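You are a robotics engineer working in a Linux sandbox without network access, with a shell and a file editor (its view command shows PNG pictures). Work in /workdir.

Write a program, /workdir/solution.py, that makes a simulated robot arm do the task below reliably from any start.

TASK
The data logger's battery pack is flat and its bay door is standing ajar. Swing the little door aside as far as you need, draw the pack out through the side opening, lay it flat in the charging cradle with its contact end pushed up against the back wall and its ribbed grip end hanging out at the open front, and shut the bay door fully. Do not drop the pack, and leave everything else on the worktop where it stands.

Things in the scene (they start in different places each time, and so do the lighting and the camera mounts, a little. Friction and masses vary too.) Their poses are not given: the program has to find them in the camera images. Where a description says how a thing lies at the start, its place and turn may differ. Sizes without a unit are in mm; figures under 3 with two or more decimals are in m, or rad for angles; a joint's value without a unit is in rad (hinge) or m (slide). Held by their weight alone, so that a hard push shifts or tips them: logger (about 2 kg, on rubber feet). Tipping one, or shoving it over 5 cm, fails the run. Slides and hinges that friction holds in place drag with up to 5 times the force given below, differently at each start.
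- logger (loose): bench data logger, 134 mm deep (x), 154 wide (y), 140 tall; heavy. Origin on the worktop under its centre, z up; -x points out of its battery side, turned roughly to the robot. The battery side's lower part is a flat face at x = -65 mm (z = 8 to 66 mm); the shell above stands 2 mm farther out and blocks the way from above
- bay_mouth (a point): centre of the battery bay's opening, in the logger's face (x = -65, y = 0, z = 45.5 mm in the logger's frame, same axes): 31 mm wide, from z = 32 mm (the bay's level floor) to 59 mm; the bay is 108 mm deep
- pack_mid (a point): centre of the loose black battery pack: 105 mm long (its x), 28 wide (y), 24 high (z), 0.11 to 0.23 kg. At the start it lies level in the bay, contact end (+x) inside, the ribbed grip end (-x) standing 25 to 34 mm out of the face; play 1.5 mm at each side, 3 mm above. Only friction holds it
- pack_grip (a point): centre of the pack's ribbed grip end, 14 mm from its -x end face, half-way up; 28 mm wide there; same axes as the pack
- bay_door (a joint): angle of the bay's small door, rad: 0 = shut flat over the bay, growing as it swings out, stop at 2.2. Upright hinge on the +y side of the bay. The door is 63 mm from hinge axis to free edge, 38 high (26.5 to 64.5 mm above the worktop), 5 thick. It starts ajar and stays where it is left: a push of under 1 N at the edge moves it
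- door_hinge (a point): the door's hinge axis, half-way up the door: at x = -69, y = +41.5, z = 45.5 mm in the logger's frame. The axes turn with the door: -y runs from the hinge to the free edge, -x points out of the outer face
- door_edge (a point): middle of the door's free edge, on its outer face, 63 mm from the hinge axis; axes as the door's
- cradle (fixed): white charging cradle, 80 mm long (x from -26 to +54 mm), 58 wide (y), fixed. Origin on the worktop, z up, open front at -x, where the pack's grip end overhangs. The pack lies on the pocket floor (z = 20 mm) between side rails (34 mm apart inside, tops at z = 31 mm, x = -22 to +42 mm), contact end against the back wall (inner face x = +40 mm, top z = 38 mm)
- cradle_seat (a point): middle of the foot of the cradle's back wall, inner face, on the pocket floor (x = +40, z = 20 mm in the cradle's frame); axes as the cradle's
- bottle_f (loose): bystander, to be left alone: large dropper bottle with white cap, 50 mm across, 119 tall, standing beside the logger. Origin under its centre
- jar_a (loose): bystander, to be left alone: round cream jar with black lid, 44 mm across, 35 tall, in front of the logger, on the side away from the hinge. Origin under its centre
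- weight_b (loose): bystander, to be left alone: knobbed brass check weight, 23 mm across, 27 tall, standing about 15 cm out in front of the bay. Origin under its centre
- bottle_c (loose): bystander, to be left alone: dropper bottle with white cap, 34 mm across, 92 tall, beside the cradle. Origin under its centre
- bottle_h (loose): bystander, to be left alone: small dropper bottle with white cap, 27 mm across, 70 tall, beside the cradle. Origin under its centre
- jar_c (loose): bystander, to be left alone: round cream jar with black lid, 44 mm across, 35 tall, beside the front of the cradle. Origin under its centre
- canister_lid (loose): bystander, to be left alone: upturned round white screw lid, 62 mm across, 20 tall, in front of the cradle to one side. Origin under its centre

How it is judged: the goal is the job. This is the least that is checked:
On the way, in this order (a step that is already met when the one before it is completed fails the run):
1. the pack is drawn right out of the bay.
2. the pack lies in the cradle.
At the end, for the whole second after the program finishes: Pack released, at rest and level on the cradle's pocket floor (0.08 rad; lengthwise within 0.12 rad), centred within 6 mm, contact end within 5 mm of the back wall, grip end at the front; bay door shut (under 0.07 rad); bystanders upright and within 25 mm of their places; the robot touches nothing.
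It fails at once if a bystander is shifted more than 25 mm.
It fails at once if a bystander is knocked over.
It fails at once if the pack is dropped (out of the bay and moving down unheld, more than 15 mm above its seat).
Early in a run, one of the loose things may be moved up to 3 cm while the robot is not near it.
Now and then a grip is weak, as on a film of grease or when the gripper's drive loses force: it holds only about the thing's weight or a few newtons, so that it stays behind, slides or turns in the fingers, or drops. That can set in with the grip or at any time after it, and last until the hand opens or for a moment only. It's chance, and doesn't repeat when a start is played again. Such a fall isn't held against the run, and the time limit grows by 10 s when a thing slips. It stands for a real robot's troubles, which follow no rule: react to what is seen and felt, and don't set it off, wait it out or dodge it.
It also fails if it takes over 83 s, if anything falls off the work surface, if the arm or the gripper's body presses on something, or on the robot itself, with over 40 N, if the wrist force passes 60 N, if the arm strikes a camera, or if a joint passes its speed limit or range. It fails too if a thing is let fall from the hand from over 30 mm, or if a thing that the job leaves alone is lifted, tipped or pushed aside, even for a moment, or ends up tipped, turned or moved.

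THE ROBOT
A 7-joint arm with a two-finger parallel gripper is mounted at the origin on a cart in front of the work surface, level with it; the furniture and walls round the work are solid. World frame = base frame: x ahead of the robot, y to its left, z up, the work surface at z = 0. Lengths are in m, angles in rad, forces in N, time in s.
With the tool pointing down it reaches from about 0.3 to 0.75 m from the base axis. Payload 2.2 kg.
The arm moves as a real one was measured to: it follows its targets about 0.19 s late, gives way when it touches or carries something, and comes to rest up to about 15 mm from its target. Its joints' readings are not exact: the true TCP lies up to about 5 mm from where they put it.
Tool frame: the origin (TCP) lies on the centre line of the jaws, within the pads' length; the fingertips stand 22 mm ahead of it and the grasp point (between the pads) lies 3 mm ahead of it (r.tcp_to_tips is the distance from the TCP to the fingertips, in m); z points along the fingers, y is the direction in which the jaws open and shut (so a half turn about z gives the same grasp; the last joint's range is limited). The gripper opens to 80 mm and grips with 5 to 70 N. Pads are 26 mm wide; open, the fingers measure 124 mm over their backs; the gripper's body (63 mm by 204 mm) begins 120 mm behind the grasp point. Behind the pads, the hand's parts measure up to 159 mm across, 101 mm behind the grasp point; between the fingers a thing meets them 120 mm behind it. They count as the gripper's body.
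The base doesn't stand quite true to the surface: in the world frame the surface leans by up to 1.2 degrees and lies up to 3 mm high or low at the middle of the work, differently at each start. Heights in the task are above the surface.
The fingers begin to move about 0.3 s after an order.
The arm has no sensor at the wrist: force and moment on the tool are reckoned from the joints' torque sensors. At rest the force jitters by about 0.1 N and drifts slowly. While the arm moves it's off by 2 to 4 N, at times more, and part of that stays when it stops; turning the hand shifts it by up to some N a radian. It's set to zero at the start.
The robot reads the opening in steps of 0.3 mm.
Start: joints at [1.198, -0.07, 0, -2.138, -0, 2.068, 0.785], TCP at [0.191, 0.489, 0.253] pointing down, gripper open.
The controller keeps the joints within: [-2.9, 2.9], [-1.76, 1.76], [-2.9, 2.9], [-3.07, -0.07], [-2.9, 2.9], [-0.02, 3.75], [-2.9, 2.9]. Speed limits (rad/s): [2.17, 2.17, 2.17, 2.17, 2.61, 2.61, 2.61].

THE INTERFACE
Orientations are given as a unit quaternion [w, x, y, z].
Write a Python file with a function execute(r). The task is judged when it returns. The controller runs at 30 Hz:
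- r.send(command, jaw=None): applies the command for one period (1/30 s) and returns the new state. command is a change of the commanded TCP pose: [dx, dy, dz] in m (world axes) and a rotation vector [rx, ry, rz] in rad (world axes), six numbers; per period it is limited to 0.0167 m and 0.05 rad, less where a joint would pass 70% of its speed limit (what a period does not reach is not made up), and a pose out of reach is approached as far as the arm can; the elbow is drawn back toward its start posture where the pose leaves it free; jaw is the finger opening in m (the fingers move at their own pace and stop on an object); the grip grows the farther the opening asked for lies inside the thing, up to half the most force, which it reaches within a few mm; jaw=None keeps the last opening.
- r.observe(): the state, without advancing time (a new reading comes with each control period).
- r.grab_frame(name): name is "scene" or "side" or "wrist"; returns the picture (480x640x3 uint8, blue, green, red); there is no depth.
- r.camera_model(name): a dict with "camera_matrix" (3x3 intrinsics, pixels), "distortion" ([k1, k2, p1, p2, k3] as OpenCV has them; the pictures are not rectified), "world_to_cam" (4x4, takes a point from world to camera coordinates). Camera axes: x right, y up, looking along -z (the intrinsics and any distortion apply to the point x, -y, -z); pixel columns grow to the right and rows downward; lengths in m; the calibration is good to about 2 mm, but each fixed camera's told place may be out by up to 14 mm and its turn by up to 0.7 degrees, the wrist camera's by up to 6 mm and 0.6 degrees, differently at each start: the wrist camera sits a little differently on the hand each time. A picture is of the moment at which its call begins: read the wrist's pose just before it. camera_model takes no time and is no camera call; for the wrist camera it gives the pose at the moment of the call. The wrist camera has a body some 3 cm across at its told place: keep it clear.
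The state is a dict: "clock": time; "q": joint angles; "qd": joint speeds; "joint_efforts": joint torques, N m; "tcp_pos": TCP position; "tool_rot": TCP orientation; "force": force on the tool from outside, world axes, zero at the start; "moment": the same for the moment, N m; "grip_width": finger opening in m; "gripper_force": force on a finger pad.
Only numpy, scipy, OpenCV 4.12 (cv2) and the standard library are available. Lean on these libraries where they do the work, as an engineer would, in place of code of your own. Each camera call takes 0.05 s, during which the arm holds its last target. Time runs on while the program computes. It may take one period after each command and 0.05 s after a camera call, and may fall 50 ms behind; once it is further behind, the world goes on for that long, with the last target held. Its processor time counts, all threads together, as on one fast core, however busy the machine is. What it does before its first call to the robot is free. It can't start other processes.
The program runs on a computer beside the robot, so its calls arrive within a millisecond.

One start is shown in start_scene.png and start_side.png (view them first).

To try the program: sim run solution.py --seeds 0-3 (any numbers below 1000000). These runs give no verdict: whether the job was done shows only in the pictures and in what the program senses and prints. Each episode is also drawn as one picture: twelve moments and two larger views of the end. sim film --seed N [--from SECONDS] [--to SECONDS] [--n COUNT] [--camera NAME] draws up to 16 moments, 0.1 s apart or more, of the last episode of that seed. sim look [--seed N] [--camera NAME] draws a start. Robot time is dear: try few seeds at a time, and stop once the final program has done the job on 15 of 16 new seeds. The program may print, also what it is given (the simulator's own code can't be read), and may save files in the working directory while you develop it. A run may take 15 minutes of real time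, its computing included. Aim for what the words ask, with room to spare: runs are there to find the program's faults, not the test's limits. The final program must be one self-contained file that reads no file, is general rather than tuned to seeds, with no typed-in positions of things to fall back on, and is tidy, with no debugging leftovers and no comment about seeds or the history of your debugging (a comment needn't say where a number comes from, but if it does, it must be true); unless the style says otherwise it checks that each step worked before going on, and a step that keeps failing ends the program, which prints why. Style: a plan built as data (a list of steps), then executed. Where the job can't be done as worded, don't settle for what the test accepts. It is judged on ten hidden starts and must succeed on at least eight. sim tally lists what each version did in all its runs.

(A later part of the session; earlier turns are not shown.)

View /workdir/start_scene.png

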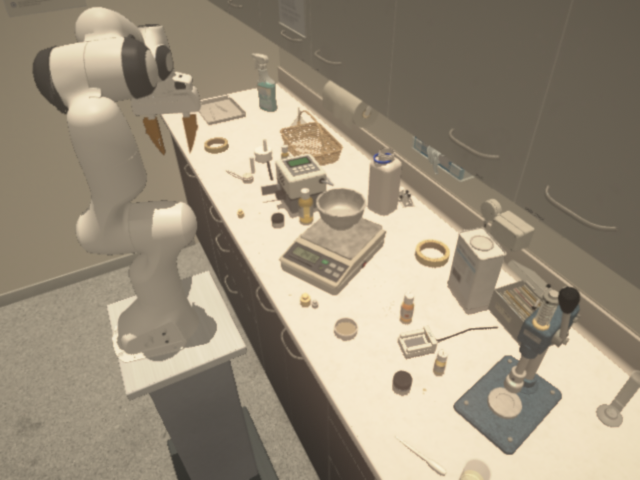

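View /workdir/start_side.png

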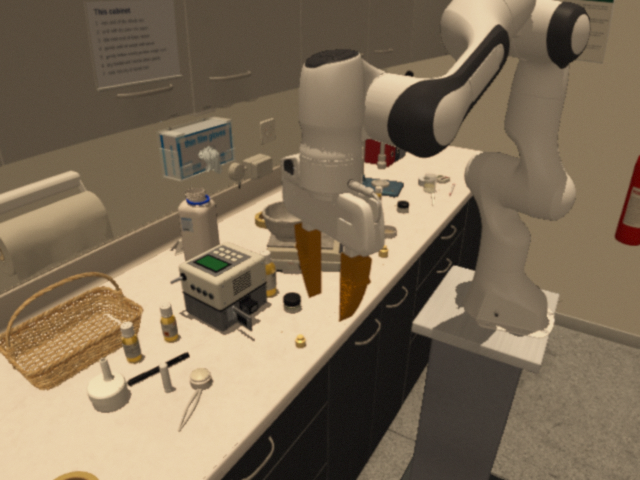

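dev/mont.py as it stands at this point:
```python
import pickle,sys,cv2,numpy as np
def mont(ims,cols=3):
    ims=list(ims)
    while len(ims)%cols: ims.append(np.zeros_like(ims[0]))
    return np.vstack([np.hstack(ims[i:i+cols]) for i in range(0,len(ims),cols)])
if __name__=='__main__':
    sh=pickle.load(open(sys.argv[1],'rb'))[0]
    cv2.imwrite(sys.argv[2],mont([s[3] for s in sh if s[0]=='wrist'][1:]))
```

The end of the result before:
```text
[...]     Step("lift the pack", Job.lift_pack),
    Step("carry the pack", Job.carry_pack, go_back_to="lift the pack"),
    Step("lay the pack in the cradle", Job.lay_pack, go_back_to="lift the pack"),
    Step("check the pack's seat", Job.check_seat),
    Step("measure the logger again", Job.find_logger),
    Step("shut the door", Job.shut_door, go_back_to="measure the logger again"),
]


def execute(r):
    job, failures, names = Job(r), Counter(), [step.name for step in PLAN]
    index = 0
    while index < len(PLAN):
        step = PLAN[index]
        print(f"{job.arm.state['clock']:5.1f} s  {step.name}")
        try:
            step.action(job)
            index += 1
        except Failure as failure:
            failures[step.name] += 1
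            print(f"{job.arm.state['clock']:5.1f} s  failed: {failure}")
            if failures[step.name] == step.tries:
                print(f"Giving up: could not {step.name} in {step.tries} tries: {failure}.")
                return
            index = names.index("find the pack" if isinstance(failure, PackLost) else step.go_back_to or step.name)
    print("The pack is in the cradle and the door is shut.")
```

```bash
cd /workdir && md5sum solution.py; sim run solution.py --seeds 100-103 | grep -v -E "s  (calibrate|spot|find the cradle|measure|open|grip|draw|lift|carry|lay|check|shut)|printed"
```

```text
bf9823ef1af6de928bfe4f027a1ebbe5  solution.py
seed 100: ran (49.92 s, 0.07 s of it while the program computed)
  peaks (forces smoothed over 0.04 s; joint_speed as a share of its limit): {'wrist_N': 4.75, 'joint_speed': 0.62}
     12.7 s  find the pack
    The pack is in the cradle and the door is shut.
seed 101: ran (44.98 s, 0.06 s of it while the program computed)
  peaks (forces smoothed over 0.04 s; joint_speed as a share of its limit): {'wrist_N': 5.92, 'joint_speed': 0.41}
     11.1 s  find the pack
    The pack is in the cradle and the door is shut.
seed 102: ran (48.67 s, 0.05 s of it while the program computed)
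  peaks (forces smoothed over 0.04 s; joint_speed as a share of its limit): {'wrist_N': 5.63, 'joint_speed': 0.37}
     12.3 s  find the pack
    The pack is in the cradle and the door is shut.
seed 103: ran (46.53 s, 0.05 s of it while the program computed)
  peaks (forces smoothed over 0.04 s; joint_speed as a share of its limit): {'wrist_N': 6.02, 'joint_speed': 0.35}
     11.0 s  find the pack
    The pack is in the cradle and the door is shut.
seed 100 drawn, picture: /workdir/pics/film_66_100.png
seed 101 drawn, picture: /workdir/pics/film_66_101.png
seed 102 drawn, picture: /workdir/pics/film_66_102.png
seed 103 drawn, picture: /workdir/pics/film_66_103.png
4 run
```

```bash
cd /workdir && cat > dev/ends.py <<'E'
import sys,glob,cv2,numpy as np
ims=[]
for s in sys.argv[1:]:
    f=sorted(glob.glob(f'/workdir/pics/film_*_{s}.png'),key=lambda f:int(f.split('_')[1]))[-1]
    im=cv2.imread(f)[675:].copy();cv2.putText(im,s,(20,60),0,1.2,(0,0,255),2);ims.append(im)
cv2.imwrite('/workdir/pics/a.png',np.vstack(ims))
E
python3 dev/ends.py 100 101 102 103
```

View /workdir/pics/a.png

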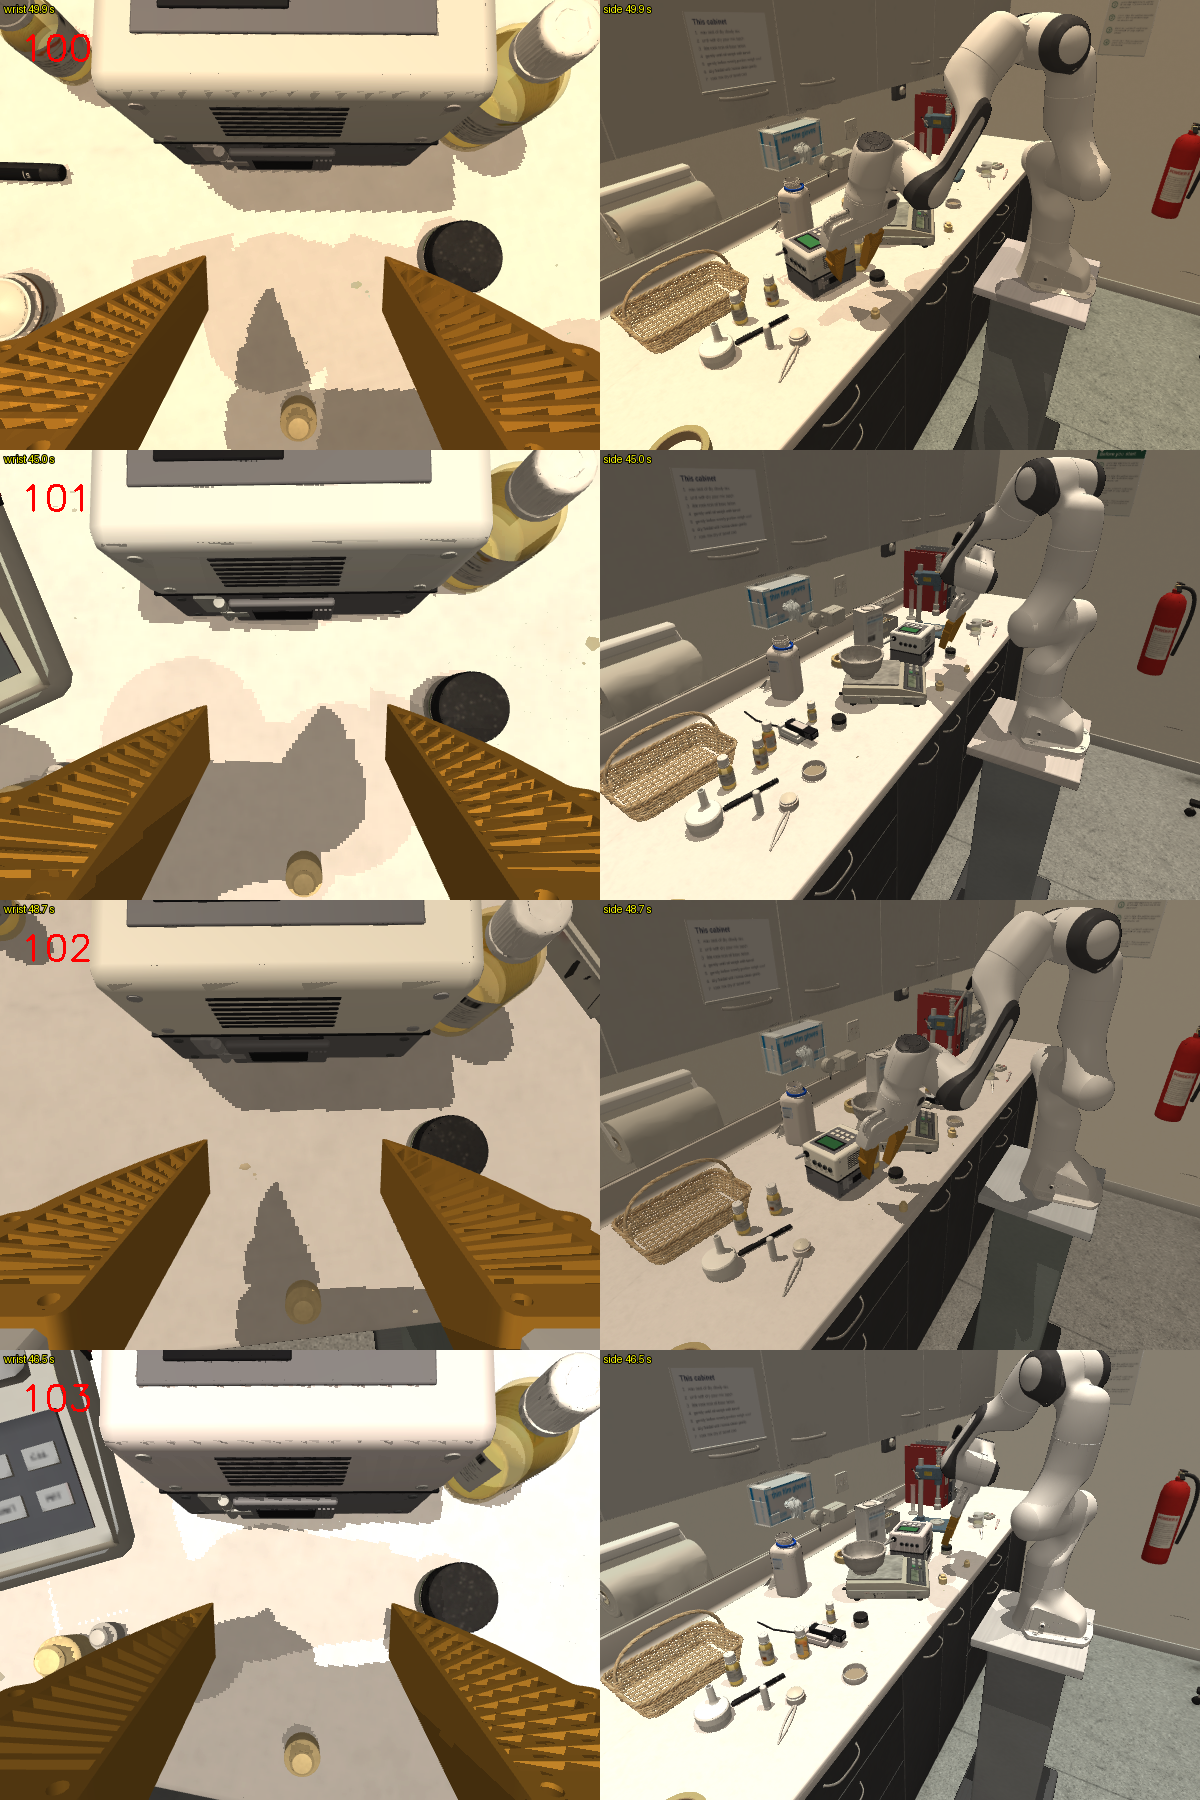

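```bash
cd /workdir && F='s  (calibrate|spot|find the cradle|measure|open|grip|draw|lift|carry|lay|shut)|printed|drawn'; sim run solution.py --seeds 104-107 | grep -v -E "$F"; sim run solution.py --seeds 108-111 | grep -v -E "$F"
```

```text
seed 104: ran (49.05 s)
  peaks (forces smoothed over 0.04 s; joint_speed as a share of its limit): {'wrist_N': 4.9, 'joint_speed': 0.37}
     12.1 s  find the pack
     33.0 s  check the pack's seat
    The pack is in the cradle and the door is shut.
seed 105: ran (49.37 s, 0.05 s of it while the program computed)
  peaks (forces smoothed over 0.04 s; joint_speed as a share of its limit): {'wrist_N': 7.04, 'joint_speed': 0.33}
     12.5 s  find the pack
     33.3 s  check the pack's seat
    The pack is in the cradle and the door is shut.
seed 106: ran (47.1 s, 0.05 s of it while the program computed)
  peaks (forces smoothed over 0.04 s; joint_speed as a share of its limit): {'wrist_N': 4.32, 'joint_speed': 0.41}
     11.1 s  find the pack
     31.2 s  check the pack's seat
    The pack is in the cradle and the door is shut.
seed 107: ran (49.18 s)
  peaks (forces smoothed over 0.04 s; joint_speed as a share of its limit): {'wrist_N': 6.98, 'joint_speed': 0.36}
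     12.3 s  find the pack
     33.0 s  check the pack's seat
    The pack is in the cradle and the door is shut.
4 run
seed 108: ran (50.48 s, 0.06 s of it while the program computed)
  peaks (forces smoothed over 0.04 s; joint_speed as a share of its limit): {'wrist_N': 6.76, 'joint_speed': 0.47}
     12.7 s  find the pack
     33.6 s  check the pack's seat
    The pack is in the cradle and the door is shut.
seed 109: ran (46.58 s)
  peaks (forces smoothed over 0.04 s; joint_speed as a share of its limit): {'wrist_N': 5.85, 'joint_speed': 0.31}
     11.1 s  find the pack
     30.7 s  check the pack's seat
    The pack is in the cradle and the door is shut.
seed 110: ran (45.15 s, 0.07 s of it while the program computed)
  peaks (forces smoothed over 0.04 s; joint_speed as a share of its limit): {'wrist_N': 5.99, 'joint_speed': 0.3}
     11.1 s  find the pack
     29.9 s  check the pack's seat
    The pack is in the cradle and the door is shut.
seed 111: ran (47.42 s, 0.23 s of it while the program computed)
  peaks (forces smoothed over 0.04 s; joint_speed as a share of its limit): {'wrist_N': 5.71, 'joint_speed': 0.31}
     11.1 s  find the pack
     31.8 s  check the pack's seat
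    The pack is in the cradle and the door is shut.
4 run
```

```bash
cd /workdir && F='s  (calibrate|spot|find the cradle|measure|open|grip|draw|lift|carry|lay|shut)|printed|drawn'; sim run solution.py --seeds 112-115 | grep -v -E "$F"; sim tally | tail -9; sim film --seed 104 --from 34.3 --to 34.3 --n 1 --camera wrist; md5sum solution.py
```

```text
seed 112: ran (49.87 s, 0.05 s of it while the program computed)
  peaks (forces smoothed over 0.04 s; joint_speed as a share of its limit): {'wrist_N': 5.32, 'joint_speed': 0.45}
     12.6 s  find the pack
     33.5 s  check the pack's seat
    The pack is in the cradle and the door is shut.
seed 113: ran (46.63 s, 0.05 s of it while the program computed)
  peaks (forces smoothed over 0.04 s; joint_speed as a share of its limit): {'wrist_N': 5.33, 'joint_speed': 0.25}
     11.1 s  find the pack
     31.4 s  check the pack's seat
    The pack is in the cradle and the door is shut.
seed 114: ran (46.37 s, 0.05 s of it while the program computed)
  peaks (forces smoothed over 0.04 s; joint_speed as a share of its limit): {'wrist_N': 5.17, 'joint_speed': 0.36}
     11.2 s  find the pack
     30.5 s  check the pack's seat
    The pack is in the cradle and the door is shut.
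seed 115: ran (45.1 s, 0.05 s of it while the program computed)
  peaks (forces smoothed over 0.04 s; joint_speed as a share of its limit): {'wrist_N': 5.69, 'joint_speed': 0.39}
     10.8 s  find the pack
     29.5 s  check the pack's seat
    The pack is in the cradle and the door is shut.
4 run
version 9, dev/_run.py: 4 runs, on seeds 21-24; peak wrist force 32 N, highest fall 132 mm, largest shift of a thing to be left alone 0 mm
version 10, dev/_run.py: 4 runs, on seeds 25-28; peak wrist force 6 N, highest fall 0 mm, largest shift of a thing to be left alone 0 mm
version 11, dev/_run.py: 4 runs, on seeds 29-32; peak wrist force 26 N, highest fall 129 mm, largest shift of a thing to be left alone 4 mm
version 12, dev/_run.py: 4 runs, on seeds 31-34; peak wrist force 17 N, highest fall 79 mm, largest shift of a thing to be left alone 41 mm
version 13, dev/_run.py: 4 runs, on seeds 32,34-36; peak wrist force 8 N, highest fall 21 mm, largest shift of a thing to be left alone 0 mm
version 14, dev/_run.py: 4 runs, on seeds 37-40; peak wrist force 25 N, highest fall 0 mm, largest shift of a thing to be left alone 0 mm
version 15, dev/_run.py: 4 runs, on seeds 37-38,41-42; peak wrist force 13 N, highest fall 5 mm, largest shift of a thing to be left alone 0 mm
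version 16, dev/_run.py: 4 runs, on seeds 37,43-45; peak wrist force 11 N, highest fall 2 mm, largest shift of a thing to be left alone 0 mm
version 17, solution.py as it stands: 16 runs, on seeds 100-115; peak wrist force 7 N, highest fall 0 mm, largest shift of a thing to be left alone 0 mm
picture: /workdir/pics/part_7_104.png
bf9823ef1af6de928bfe4f027a1ebbe5  solution.py
```

```bash
cd /workdir && python3 - <<'E'
import subprocess,cv2,glob,numpy as np,re,sys
sys.path.insert(0,'dev')
from mont import mont
T={100:34.6,101:30.6,102:33.6,103:31.7,104:33.0,105:33.3,106:31.2,107:33.0,108:33.6,109:30.7,110:29.9,111:31.8,112:33.5,113:31.4,114:30.5,115:29.5}
A=[];B=[]
for s,t in T.items():
    t=t+(1.1 if s>103 else 0.3)
    o=subprocess.run(f'sim film --seed {s} --from {t:.1f} --to {t:.1f} --n 1 --camera wrist',shell=True,capture_output=True,text=True).stdout
    im=cv2.imread(re.search(r'/\S+png',o).group());
    if im.shape[1]>im.shape[0]*1.5: im=im[:,:im.shape[0]*4//3]
    im=cv2.resize(im,(440,330));cv2.putText(im,str(s),(10,50),0,1,(0,0,255),2);A.append(im)
    im=cv2.imread(glob.glob(f'pics/film_*_{s}.png')[0])[675:900,100:540].copy();cv2.putText(im,str(s),(10,40),0,1,(0,0,255),2);B.append(im)
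g=lambda L:np.vstack([np.hstack(L[i:i+4]) for i in range(0,16,4)])
cv2.imwrite('pics/a.png',g(A));cv2.imwrite('pics/b.png',g(B))
E
```

View /workdir/pics/a.png

View /workdir/pics/b.png

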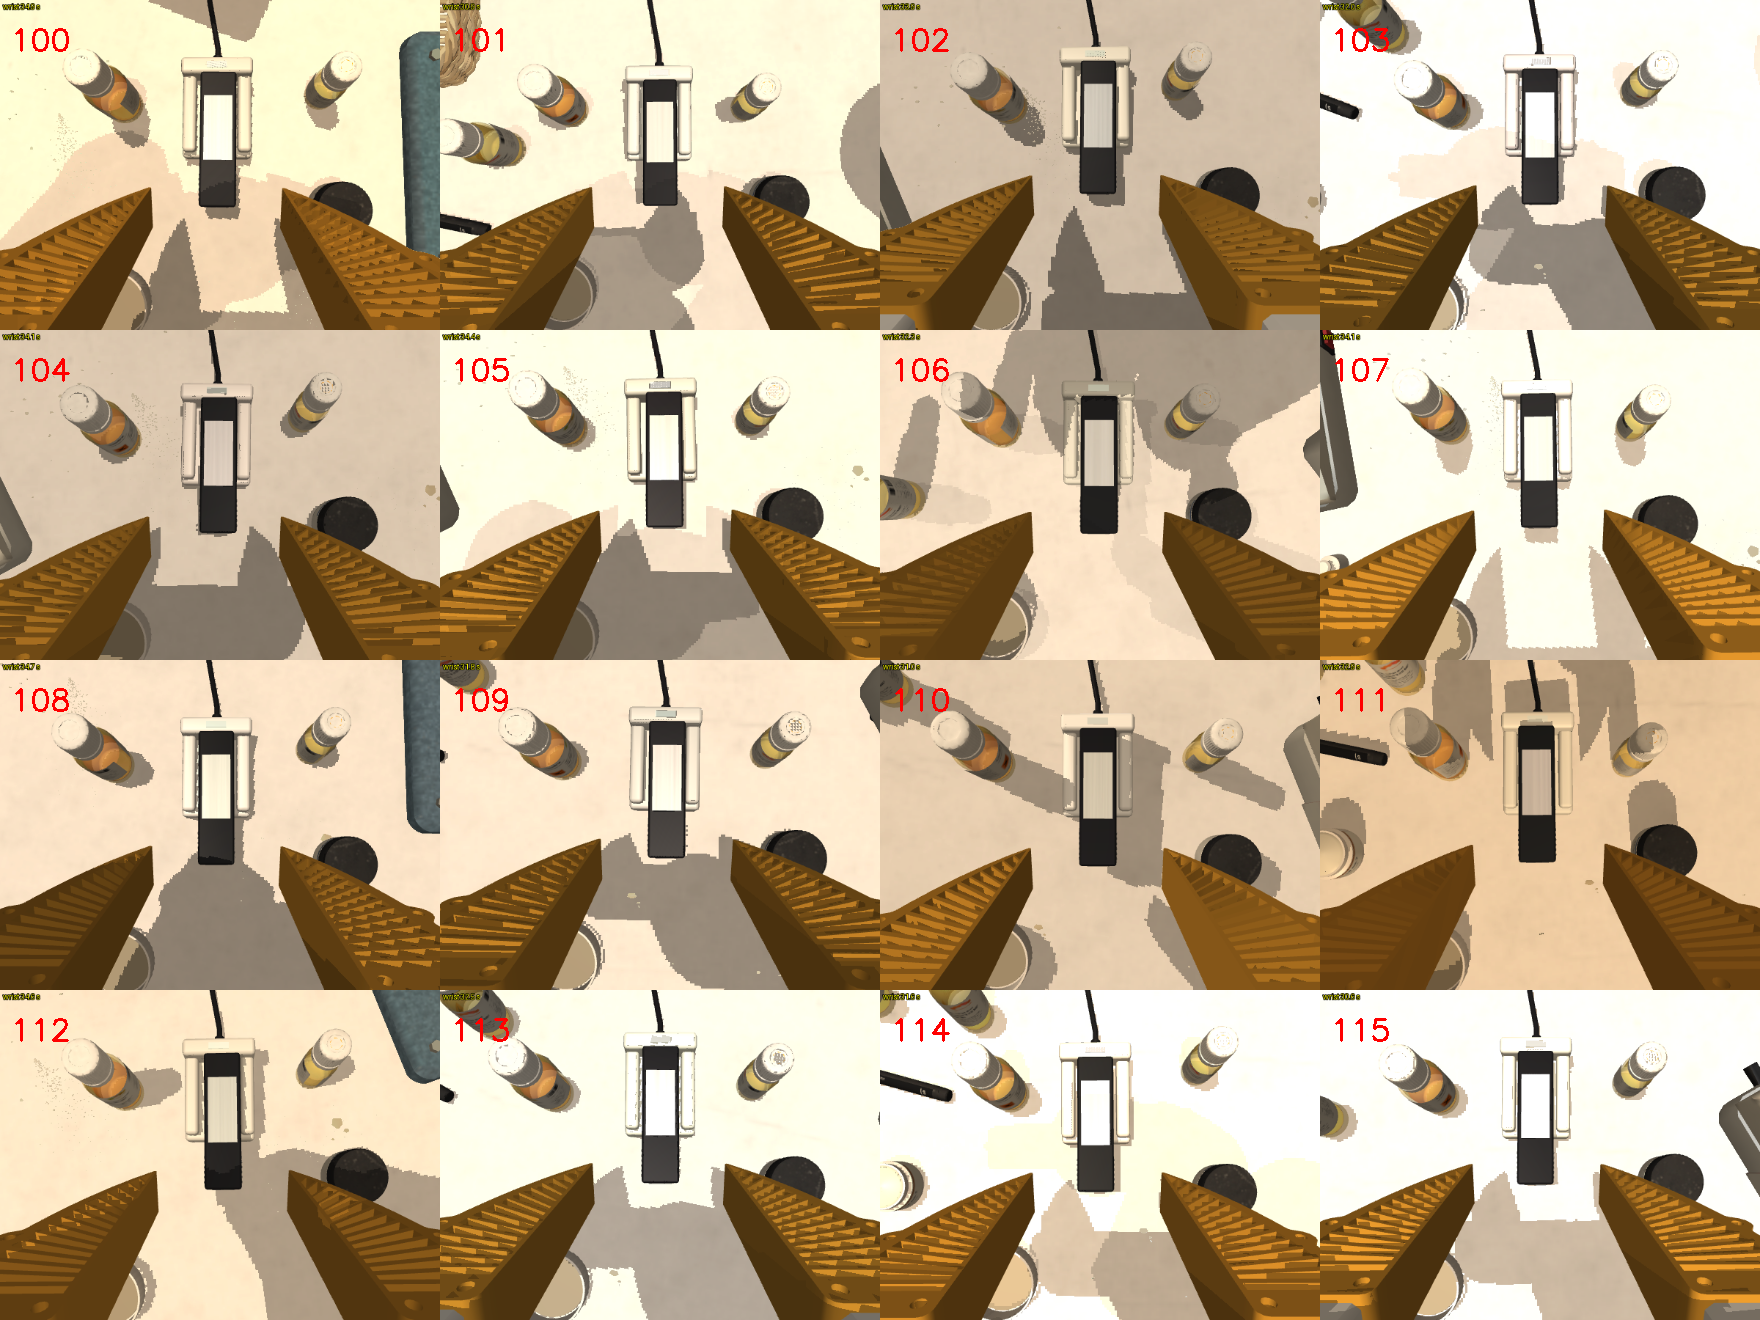

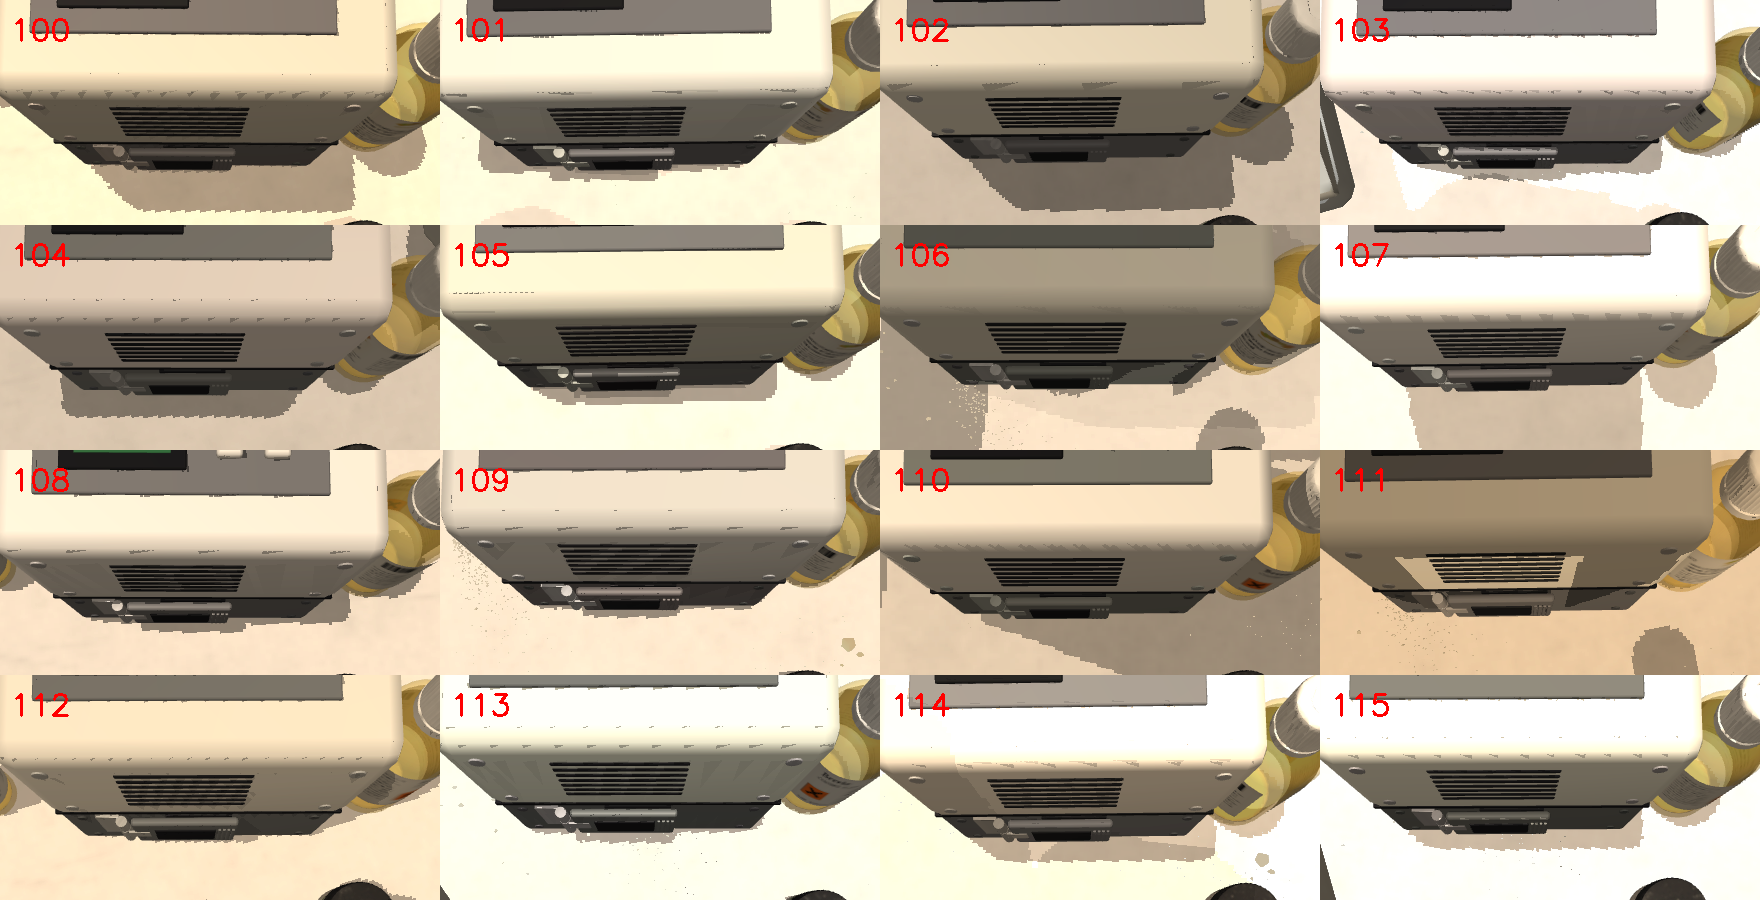

